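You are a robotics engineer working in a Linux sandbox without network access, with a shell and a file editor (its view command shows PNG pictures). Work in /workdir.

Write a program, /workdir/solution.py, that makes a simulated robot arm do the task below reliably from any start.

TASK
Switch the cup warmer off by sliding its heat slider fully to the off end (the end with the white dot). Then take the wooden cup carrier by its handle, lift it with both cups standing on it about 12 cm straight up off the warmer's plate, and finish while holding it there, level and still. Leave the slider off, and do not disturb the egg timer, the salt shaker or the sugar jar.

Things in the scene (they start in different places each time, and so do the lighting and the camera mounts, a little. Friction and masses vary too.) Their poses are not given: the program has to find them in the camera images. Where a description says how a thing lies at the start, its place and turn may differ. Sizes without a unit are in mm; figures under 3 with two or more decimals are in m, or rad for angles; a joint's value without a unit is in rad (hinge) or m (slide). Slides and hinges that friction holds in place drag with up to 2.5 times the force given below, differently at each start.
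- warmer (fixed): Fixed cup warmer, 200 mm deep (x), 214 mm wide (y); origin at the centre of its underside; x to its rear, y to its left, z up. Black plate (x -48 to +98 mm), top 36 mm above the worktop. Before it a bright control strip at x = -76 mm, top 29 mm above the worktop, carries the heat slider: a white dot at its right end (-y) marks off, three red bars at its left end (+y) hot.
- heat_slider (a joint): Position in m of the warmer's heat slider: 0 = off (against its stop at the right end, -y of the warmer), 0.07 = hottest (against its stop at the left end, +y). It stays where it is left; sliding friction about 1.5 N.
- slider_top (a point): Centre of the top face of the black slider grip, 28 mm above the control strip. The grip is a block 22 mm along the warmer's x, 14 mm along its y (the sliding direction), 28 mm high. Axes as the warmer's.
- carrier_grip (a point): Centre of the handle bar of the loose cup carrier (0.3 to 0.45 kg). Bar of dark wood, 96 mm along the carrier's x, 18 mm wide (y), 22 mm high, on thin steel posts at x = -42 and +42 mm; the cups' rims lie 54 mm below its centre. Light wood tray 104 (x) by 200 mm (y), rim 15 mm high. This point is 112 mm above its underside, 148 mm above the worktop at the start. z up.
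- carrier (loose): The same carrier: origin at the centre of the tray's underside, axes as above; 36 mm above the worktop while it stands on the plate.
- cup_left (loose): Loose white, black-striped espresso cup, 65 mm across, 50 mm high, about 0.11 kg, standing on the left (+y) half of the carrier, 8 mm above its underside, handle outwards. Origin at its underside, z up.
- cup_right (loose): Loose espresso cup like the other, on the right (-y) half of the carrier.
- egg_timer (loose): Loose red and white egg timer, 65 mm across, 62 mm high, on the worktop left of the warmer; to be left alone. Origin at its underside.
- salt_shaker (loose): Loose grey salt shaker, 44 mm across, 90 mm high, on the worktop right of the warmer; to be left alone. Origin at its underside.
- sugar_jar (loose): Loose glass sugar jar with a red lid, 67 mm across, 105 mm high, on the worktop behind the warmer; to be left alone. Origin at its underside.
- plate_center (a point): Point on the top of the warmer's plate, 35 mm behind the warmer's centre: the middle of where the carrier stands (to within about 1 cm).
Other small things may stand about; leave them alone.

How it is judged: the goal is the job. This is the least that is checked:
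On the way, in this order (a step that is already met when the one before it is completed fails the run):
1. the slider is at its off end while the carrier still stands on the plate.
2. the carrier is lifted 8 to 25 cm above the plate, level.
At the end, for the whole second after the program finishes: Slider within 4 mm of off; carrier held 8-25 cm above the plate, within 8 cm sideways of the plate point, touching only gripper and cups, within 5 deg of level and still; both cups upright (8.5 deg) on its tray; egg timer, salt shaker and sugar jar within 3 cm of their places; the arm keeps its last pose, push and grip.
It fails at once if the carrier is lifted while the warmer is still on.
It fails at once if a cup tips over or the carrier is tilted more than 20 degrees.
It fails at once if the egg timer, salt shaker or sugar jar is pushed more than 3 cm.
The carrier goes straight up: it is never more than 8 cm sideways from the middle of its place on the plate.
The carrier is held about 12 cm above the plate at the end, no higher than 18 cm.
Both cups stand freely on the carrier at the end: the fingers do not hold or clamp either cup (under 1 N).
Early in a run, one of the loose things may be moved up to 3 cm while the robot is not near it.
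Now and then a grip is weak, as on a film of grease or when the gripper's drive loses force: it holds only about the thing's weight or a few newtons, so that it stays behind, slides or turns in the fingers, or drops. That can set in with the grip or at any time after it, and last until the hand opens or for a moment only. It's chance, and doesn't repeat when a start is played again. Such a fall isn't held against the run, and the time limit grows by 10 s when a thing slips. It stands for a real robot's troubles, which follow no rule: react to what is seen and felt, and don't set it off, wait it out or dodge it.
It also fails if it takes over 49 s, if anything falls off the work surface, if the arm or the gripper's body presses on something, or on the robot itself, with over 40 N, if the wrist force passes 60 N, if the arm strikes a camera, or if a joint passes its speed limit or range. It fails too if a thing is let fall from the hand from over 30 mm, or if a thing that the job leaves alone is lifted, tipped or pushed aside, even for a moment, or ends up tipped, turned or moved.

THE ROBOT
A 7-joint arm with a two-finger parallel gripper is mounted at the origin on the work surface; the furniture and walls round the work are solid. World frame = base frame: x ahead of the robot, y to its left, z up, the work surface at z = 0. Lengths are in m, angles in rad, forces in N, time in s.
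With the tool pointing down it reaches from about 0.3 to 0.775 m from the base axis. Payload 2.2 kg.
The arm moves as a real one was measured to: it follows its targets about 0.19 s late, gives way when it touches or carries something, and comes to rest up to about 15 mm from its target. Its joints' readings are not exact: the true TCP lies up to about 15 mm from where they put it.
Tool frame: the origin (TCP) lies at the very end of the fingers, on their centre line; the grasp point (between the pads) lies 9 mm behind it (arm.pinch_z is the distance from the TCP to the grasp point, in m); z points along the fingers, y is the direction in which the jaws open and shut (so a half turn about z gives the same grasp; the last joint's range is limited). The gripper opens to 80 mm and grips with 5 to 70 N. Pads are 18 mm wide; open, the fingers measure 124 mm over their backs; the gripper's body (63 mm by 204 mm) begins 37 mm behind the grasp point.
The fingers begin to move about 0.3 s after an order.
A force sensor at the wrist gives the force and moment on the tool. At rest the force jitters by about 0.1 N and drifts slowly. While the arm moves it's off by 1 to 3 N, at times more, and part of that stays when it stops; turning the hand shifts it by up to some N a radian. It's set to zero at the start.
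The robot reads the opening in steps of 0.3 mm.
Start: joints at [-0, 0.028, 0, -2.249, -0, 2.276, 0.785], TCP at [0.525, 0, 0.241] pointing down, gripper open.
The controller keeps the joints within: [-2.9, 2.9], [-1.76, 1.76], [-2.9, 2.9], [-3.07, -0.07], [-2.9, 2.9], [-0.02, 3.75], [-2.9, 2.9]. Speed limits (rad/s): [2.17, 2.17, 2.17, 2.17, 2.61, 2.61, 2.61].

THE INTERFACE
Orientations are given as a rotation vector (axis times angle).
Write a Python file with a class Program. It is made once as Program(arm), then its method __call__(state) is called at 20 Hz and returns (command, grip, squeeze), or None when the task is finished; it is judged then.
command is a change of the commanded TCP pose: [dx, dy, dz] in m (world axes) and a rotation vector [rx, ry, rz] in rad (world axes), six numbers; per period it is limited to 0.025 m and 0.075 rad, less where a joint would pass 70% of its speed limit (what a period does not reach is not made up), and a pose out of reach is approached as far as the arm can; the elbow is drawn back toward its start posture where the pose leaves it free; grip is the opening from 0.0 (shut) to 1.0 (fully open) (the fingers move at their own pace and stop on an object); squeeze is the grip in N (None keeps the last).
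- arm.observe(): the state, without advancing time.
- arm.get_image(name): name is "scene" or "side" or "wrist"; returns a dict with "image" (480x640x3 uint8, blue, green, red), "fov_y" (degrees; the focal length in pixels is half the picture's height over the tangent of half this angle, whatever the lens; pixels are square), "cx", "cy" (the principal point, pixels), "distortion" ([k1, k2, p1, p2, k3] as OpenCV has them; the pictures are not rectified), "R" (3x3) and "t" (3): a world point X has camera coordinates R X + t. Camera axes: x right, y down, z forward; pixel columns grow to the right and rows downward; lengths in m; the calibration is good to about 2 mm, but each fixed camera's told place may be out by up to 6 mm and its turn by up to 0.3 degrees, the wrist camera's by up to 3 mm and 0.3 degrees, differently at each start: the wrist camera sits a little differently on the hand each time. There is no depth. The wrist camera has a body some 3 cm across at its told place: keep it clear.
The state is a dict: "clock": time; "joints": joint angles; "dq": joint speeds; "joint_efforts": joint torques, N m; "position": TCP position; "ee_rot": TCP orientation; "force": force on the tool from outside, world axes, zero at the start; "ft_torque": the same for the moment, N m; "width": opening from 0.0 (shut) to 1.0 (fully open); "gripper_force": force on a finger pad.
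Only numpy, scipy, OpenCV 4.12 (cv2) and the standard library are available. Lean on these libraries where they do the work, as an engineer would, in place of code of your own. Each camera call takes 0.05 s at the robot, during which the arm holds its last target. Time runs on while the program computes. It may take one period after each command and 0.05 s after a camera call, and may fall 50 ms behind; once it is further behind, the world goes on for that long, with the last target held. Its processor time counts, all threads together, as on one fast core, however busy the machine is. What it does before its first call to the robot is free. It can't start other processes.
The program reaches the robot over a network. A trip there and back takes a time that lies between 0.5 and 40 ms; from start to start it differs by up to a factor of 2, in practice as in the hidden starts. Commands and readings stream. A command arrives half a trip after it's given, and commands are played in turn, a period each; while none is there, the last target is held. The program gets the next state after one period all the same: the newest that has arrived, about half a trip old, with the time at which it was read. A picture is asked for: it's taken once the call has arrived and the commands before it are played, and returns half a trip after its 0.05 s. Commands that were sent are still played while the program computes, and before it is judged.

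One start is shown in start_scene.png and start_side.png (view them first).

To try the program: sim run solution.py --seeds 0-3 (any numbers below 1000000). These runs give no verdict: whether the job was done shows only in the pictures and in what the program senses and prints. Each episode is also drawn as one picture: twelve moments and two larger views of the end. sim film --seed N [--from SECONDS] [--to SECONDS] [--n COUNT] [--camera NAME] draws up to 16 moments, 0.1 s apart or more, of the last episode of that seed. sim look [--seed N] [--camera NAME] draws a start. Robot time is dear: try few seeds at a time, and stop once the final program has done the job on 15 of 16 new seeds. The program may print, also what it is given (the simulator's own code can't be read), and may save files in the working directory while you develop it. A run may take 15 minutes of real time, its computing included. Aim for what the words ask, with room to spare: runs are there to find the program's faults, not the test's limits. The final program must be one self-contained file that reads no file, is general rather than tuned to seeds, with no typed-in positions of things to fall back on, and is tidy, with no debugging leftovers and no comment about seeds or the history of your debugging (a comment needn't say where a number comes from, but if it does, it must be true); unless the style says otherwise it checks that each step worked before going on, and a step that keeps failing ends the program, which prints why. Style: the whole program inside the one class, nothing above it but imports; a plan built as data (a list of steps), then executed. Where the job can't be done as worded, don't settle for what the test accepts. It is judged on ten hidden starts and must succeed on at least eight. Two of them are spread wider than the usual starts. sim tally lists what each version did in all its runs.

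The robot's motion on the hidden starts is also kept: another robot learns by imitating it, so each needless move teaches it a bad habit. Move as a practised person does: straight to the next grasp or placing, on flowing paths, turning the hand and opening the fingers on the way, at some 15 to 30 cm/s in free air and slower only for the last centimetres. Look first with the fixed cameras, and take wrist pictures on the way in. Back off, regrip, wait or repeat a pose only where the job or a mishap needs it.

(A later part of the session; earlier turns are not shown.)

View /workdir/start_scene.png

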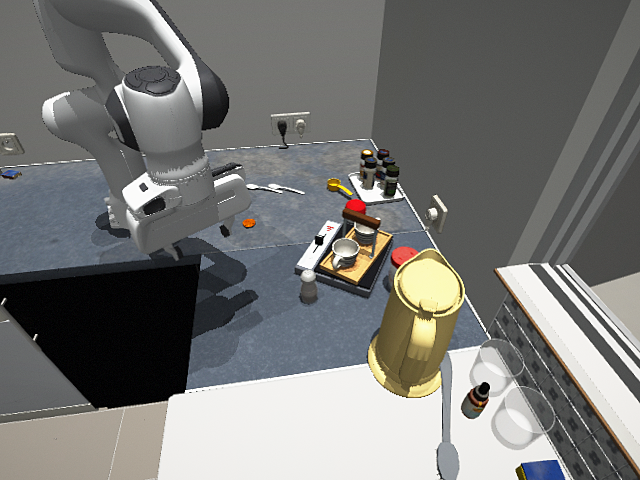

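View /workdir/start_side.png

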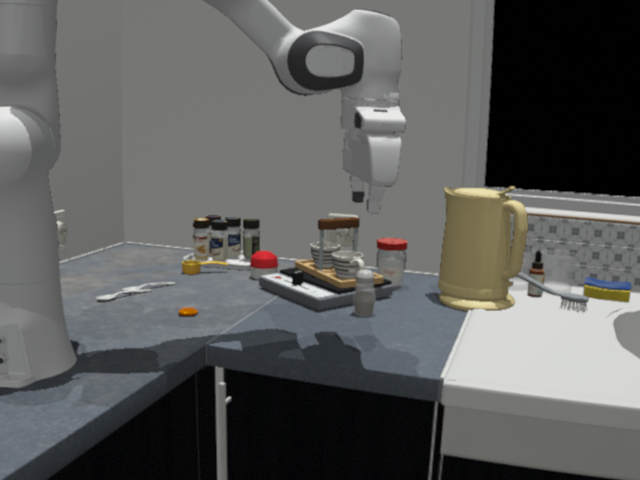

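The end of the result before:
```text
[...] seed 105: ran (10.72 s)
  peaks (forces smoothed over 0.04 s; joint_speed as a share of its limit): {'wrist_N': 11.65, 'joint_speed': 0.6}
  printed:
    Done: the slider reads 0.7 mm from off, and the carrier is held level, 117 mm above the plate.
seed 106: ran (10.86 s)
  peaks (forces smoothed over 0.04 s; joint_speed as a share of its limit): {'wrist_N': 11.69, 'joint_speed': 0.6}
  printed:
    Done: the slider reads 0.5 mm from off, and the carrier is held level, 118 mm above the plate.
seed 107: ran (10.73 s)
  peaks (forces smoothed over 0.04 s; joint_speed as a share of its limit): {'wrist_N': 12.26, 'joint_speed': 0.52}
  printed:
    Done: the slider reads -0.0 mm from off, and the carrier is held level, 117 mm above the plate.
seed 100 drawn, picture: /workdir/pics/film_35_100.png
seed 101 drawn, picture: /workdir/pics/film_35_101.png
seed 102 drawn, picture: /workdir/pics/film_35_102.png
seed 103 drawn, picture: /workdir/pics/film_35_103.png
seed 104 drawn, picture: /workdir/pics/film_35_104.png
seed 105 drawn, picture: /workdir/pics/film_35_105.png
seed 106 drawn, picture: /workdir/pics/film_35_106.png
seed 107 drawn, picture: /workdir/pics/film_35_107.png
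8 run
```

```bash
cd /workdir; cat > mont.py <<'E'
import cv2,glob,sys,numpy as np
F=sorted(glob.glob(sys.argv[1]));I=[]
for f in F:
    im=cv2.imread(f); a=im[675:,:600]; b=im[675:1000,760:1100]; o=np.hstack([a,cv2.resize(b,(470,a.shape[0]))]); cv2.putText(o,f[-7:-4],(500,25),0,.8,(0,255,255),2); I.append(o)
cv2.imwrite('m.png',np.vstack([np.hstack(I[k:k+2]) for k in range(0,len(I),2)]))
E
python3 mont.py 'pics/film_35_*.png'
```

View /workdir/m.png

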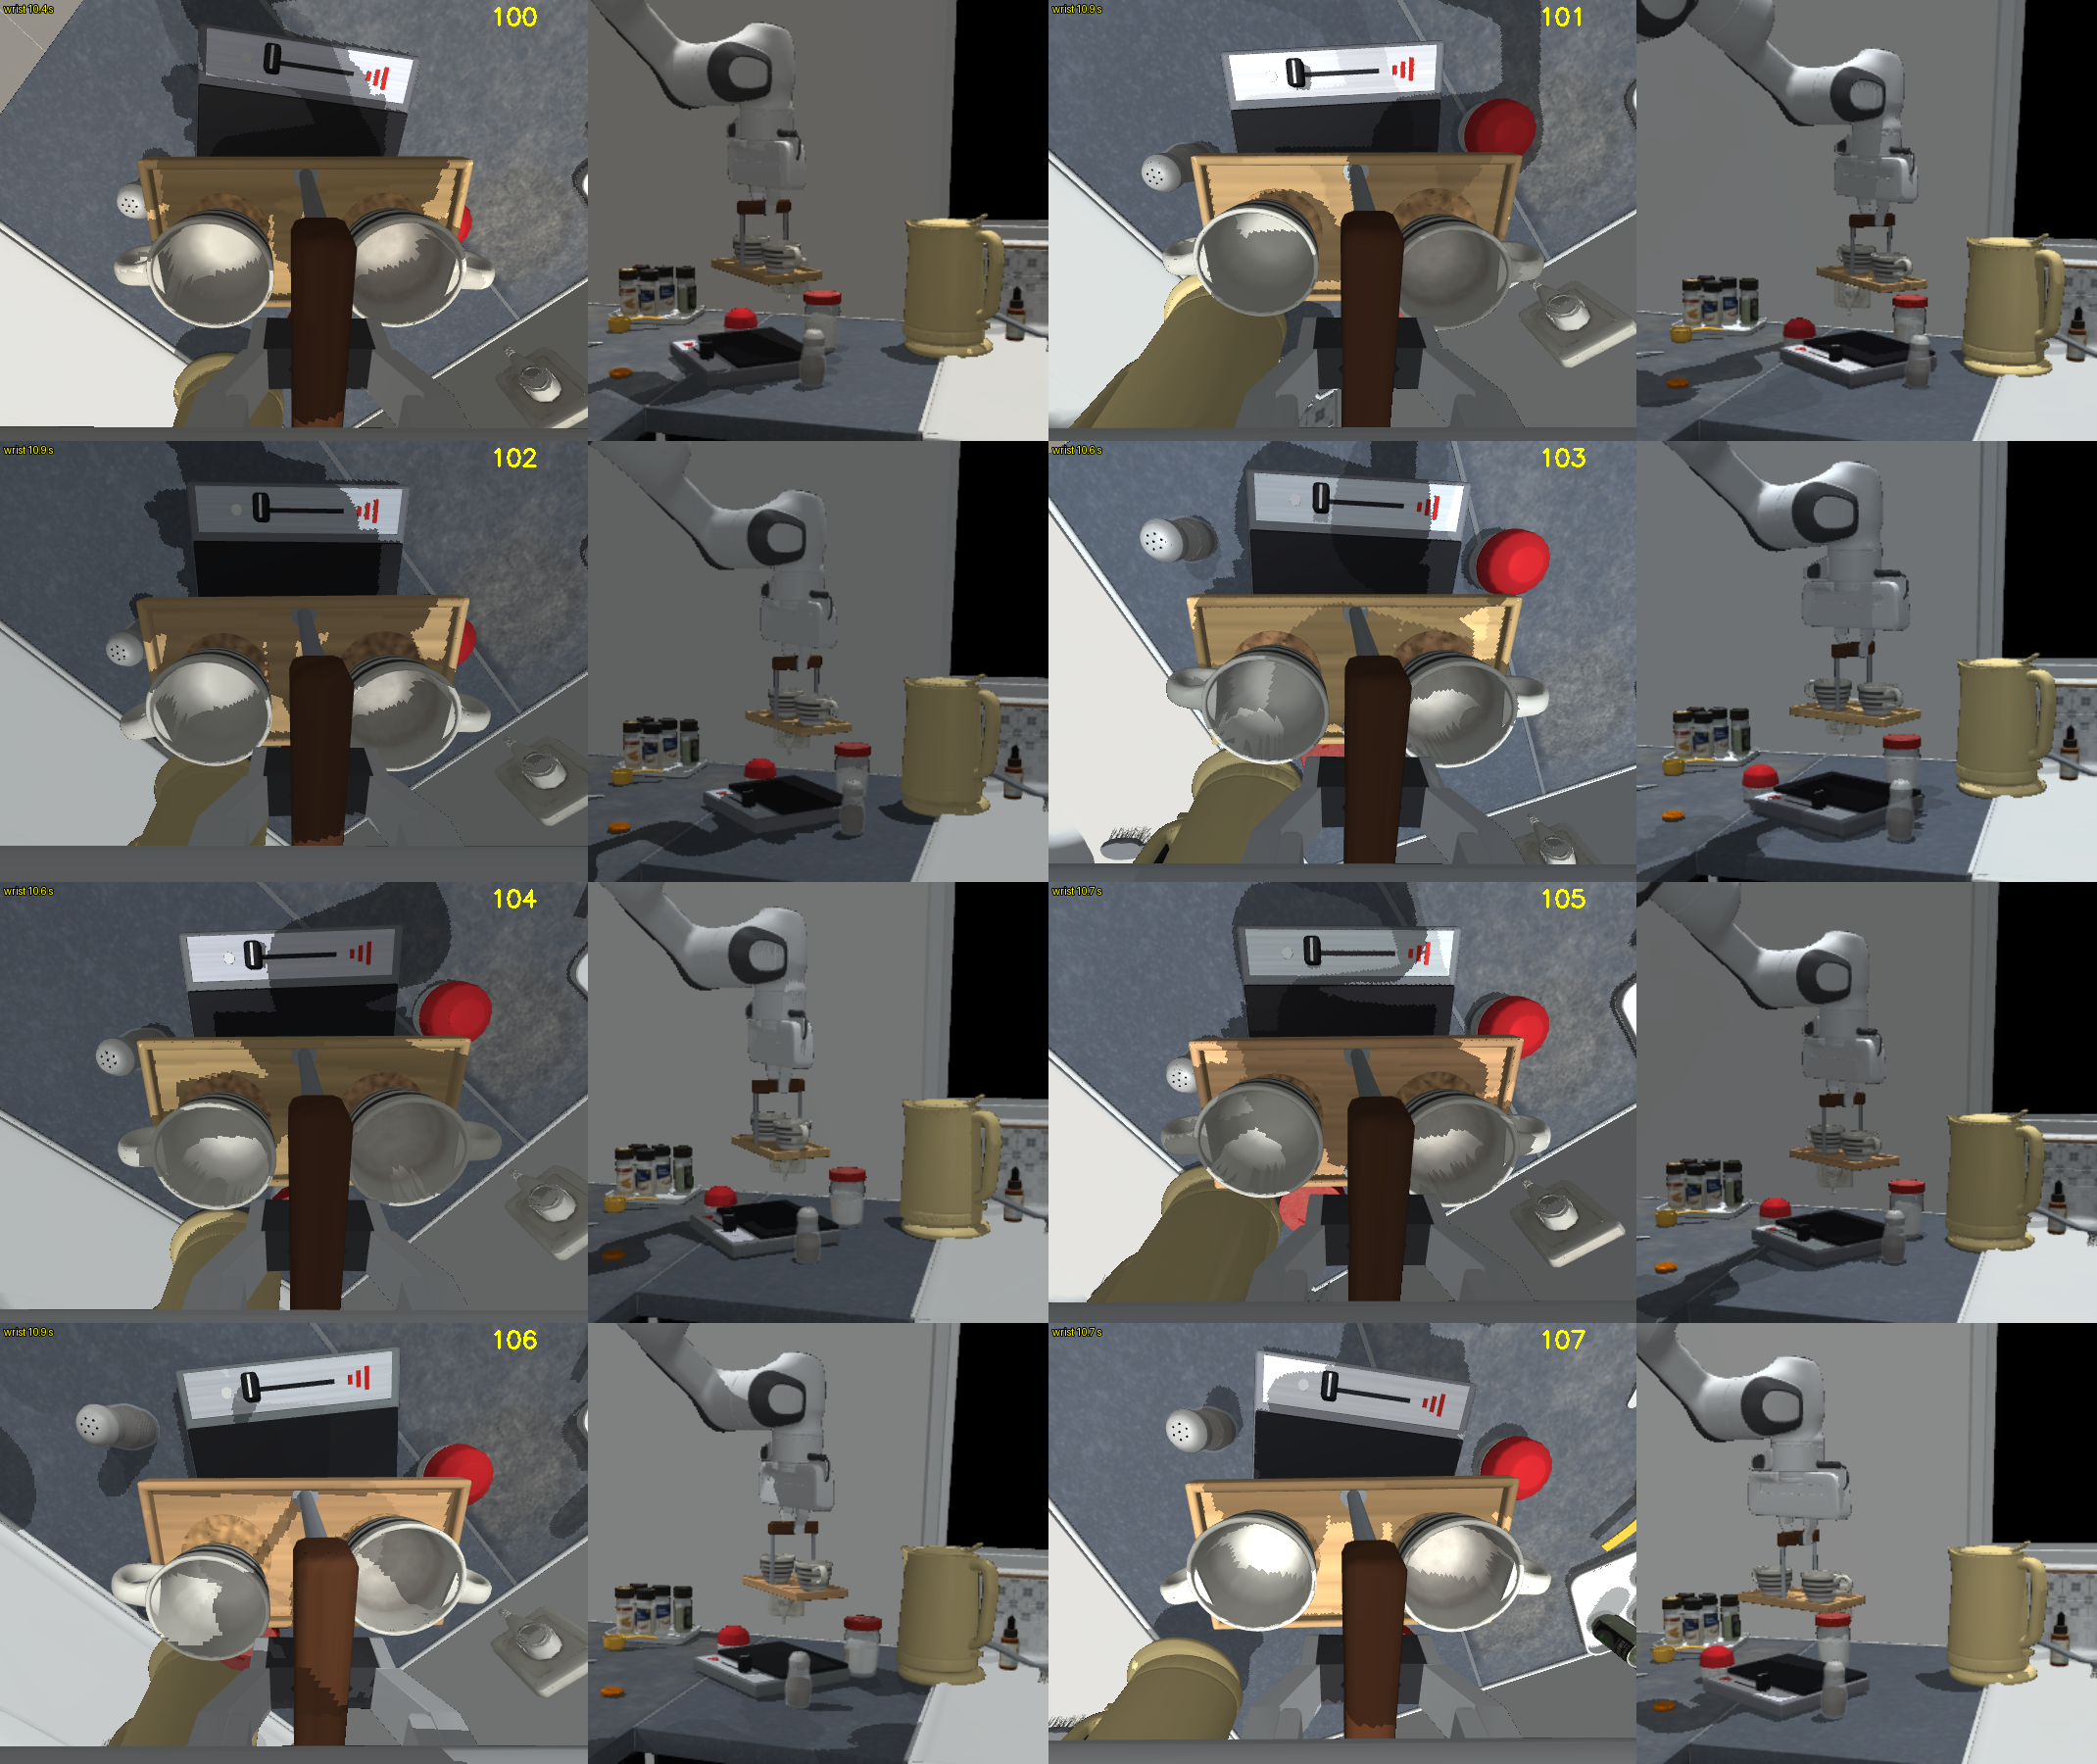

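```bash
cd /workdir; sim film --seed 107 --from 0 --to 8 --n 12 --camera scene; sim film --seed 106 --from 0 --to 8 --n 12 --camera wrist; sim run solution.py --seeds 108-115
```

```text
picture: /workdir/pics/part_1_107.png
picture: /workdir/pics/part_2_106.png
seed 108: ran (10.72 s)
  peaks (forces smoothed over 0.04 s; joint_speed as a share of its limit): {'wrist_N': 12.46, 'joint_speed': 0.53}
  printed:
    Done: the slider reads 0.9 mm from off, and the carrier is held level, 119 mm above the plate.
seed 109: ran (10.77 s)
  peaks (forces smoothed over 0.04 s; joint_speed as a share of its limit): {'wrist_N': 12.6, 'joint_speed': 0.54}
  printed:
    Done: the slider reads 0.6 mm from off, and the carrier is held level, 117 mm above the plate.
seed 110: ran (10.76 s)
  peaks (forces smoothed over 0.04 s; joint_speed as a share of its limit): {'wrist_N': 11.45, 'joint_speed': 0.54}
  printed:
    Done: the slider reads 0.6 mm from off, and the carrier is held level, 117 mm above the plate.
seed 111: ran (10.43 s)
  peaks (forces smoothed over 0.04 s; joint_speed as a share of its limit): {'wrist_N': 8.44, 'joint_speed': 0.56}
  printed:
    Done: the slider reads 0.7 mm from off, and the carrier is held level, 117 mm above the plate.
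seed 112: ran (10.58 s)
  peaks (forces smoothed over 0.04 s; joint_speed as a share of its limit): {'wrist_N': 13.68, 'joint_speed': 0.48}
  printed:
    Done: the slider reads 1.3 mm from off, and the carrier is held level, 118 mm above the plate.
seed 113: ran (10.73 s)
  peaks (forces smoothed over 0.04 s; joint_speed as a share of its limit): {'wrist_N': 11.27, 'joint_speed': 0.53}
  printed:
    Done: the slider reads 0.7 mm from off, and the carrier is held level, 116 mm above the plate.
seed 114: ran (10.6 s)
  peaks (forces smoothed over 0.04 s; joint_speed as a share of its limit): {'wrist_N': 12.37, 'joint_speed': 0.52}
  printed:
    Done: the slider reads 0.6 mm from off, and the carrier is held level, 118 mm above the plate.
seed 115: ran (10.47 s, 0.08 s of it while the program computed)
  peaks (forces smoothed over 0.04 s; joint_speed as a share of its limit): {'wrist_N': 8.4, 'joint_speed': 0.53}
  printed:
    Done: the slider reads 0.7 mm from off, and the carrier is held level, 117 mm above the plate.
seed 108 drawn, picture: /workdir/pics/film_43_108.png
seed 109 drawn, picture: /workdir/pics/film_43_109.png
seed 110 drawn, picture: /workdir/pics/film_43_110.png
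seed 111 drawn, picture: /workdir/pics/film_43_111.png
seed 112 drawn, picture: /workdir/pics/film_43_112.png
seed 113 drawn, picture: /workdir/pics/film_43_113.png
seed 114 drawn, picture: /workdir/pics/film_43_114.png
seed 115 drawn, picture: /workdir/pics/film_43_115.png
8 run
```

```bash
cd /workdir; python3 mont.py 'pics/film_43_*.png'; sim film --seed 107 --from 2.2 --to 8.2 --n 12 --camera wrist; sim tally
```

View /workdir/m.png

View /workdir/pics/part_2_106.png

View /workdir/pics/part_3_107.png

```text
picture: /workdir/pics/part_3_107.png
version 1, cap.py: 12 runs, on seeds 0-11; peak wrist force 0 N, highest fall 0 mm, largest shift of a thing to be left alone 2 mm
version 2, dev.py: 1 runs, on seeds 3; peak wrist force 12 N, highest fall 0 mm, largest shift of a thing to be left alone 1 mm
version 3, dev.py: 4 runs, on seeds 0-3; peak wrist force 12 N, highest fall 0 mm, largest shift of a thing to be left alone 1 mm
version 4, dev.py: 8 runs, on seeds 4-11; peak wrist force 18 N, highest fall 0 mm, largest shift of a thing to be left alone 2 mm
version 5, dev2.py: 2 runs, on seeds 12-13; peak wrist force 12 N, highest fall 18 mm, largest shift of a thing to be left alone 2 mm
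version 6, solution.py as it stands: 16 runs, on seeds 100-115; peak wrist force 14 N, highest fall 0 mm, largest shift of a thing to be left alone 2 mm
```

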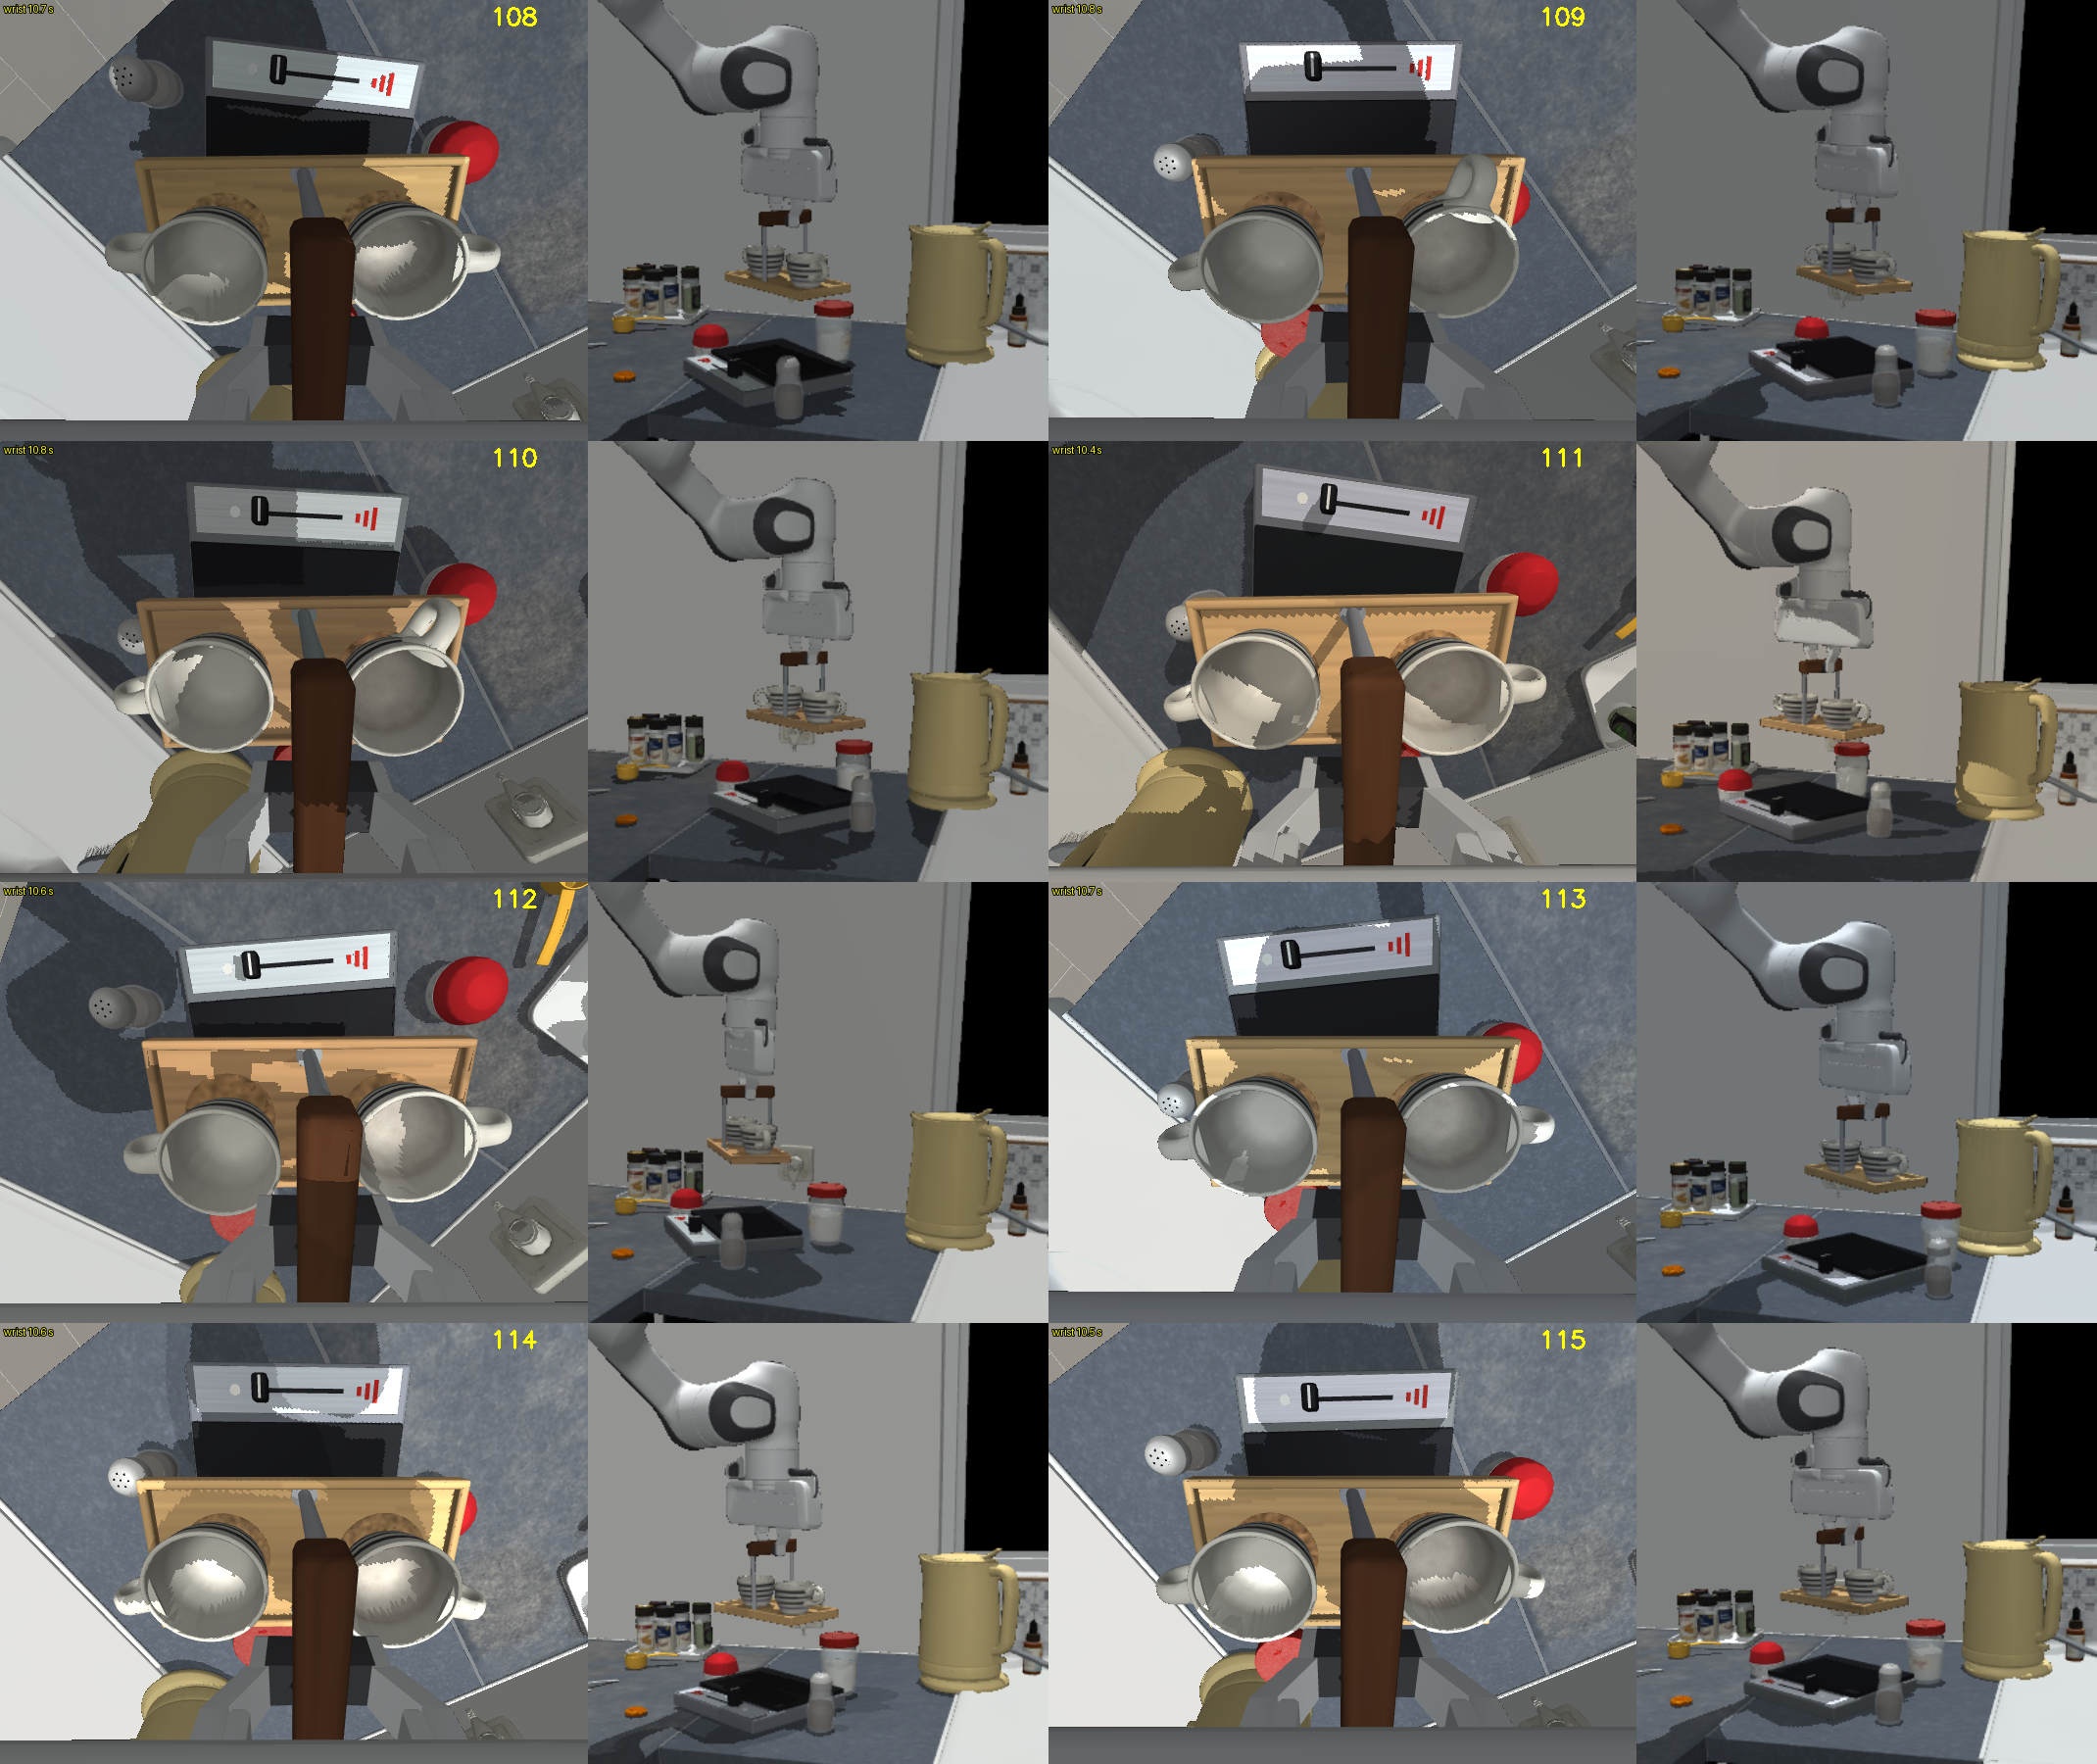

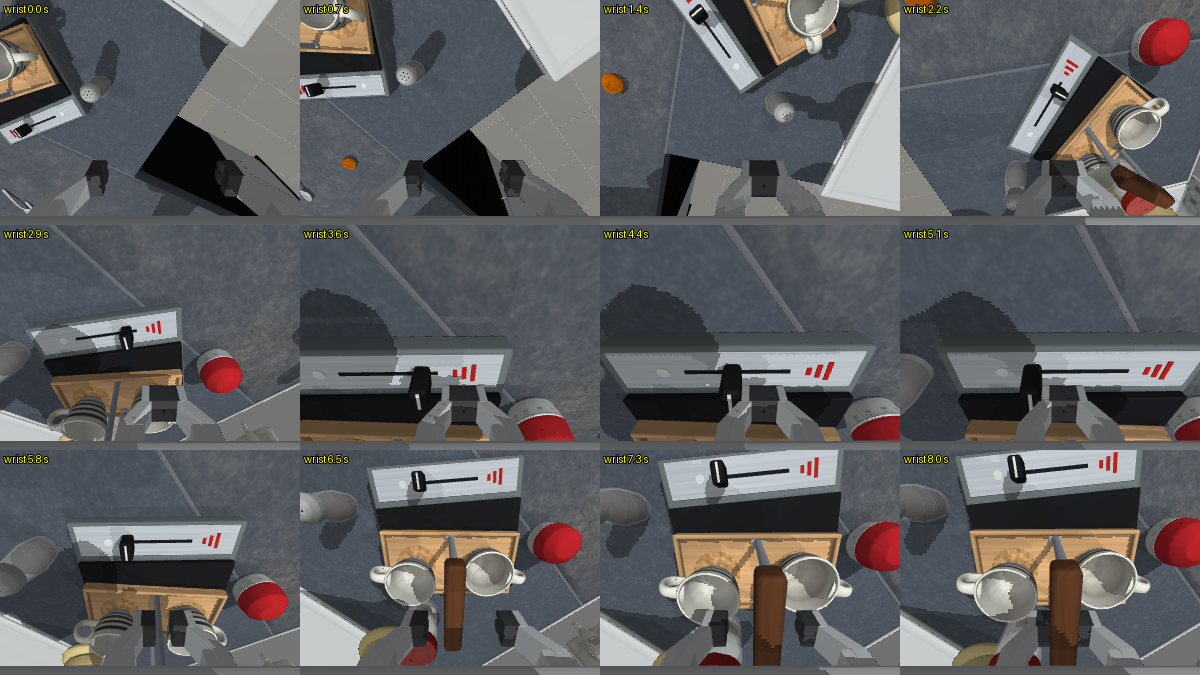

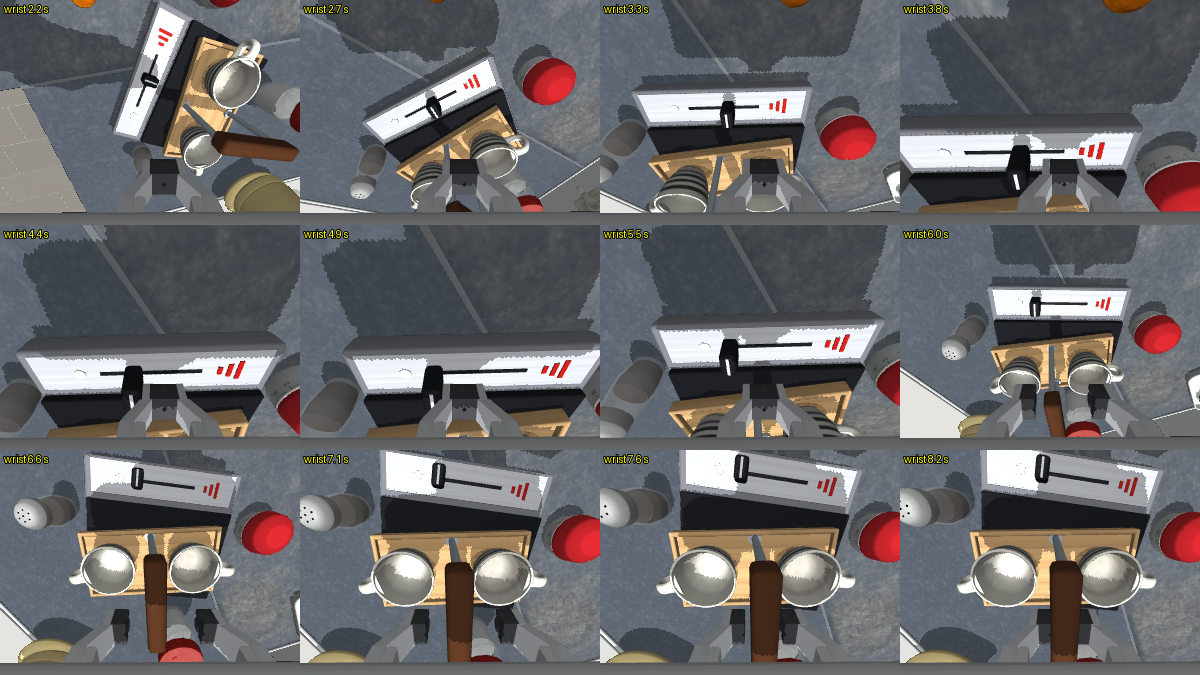

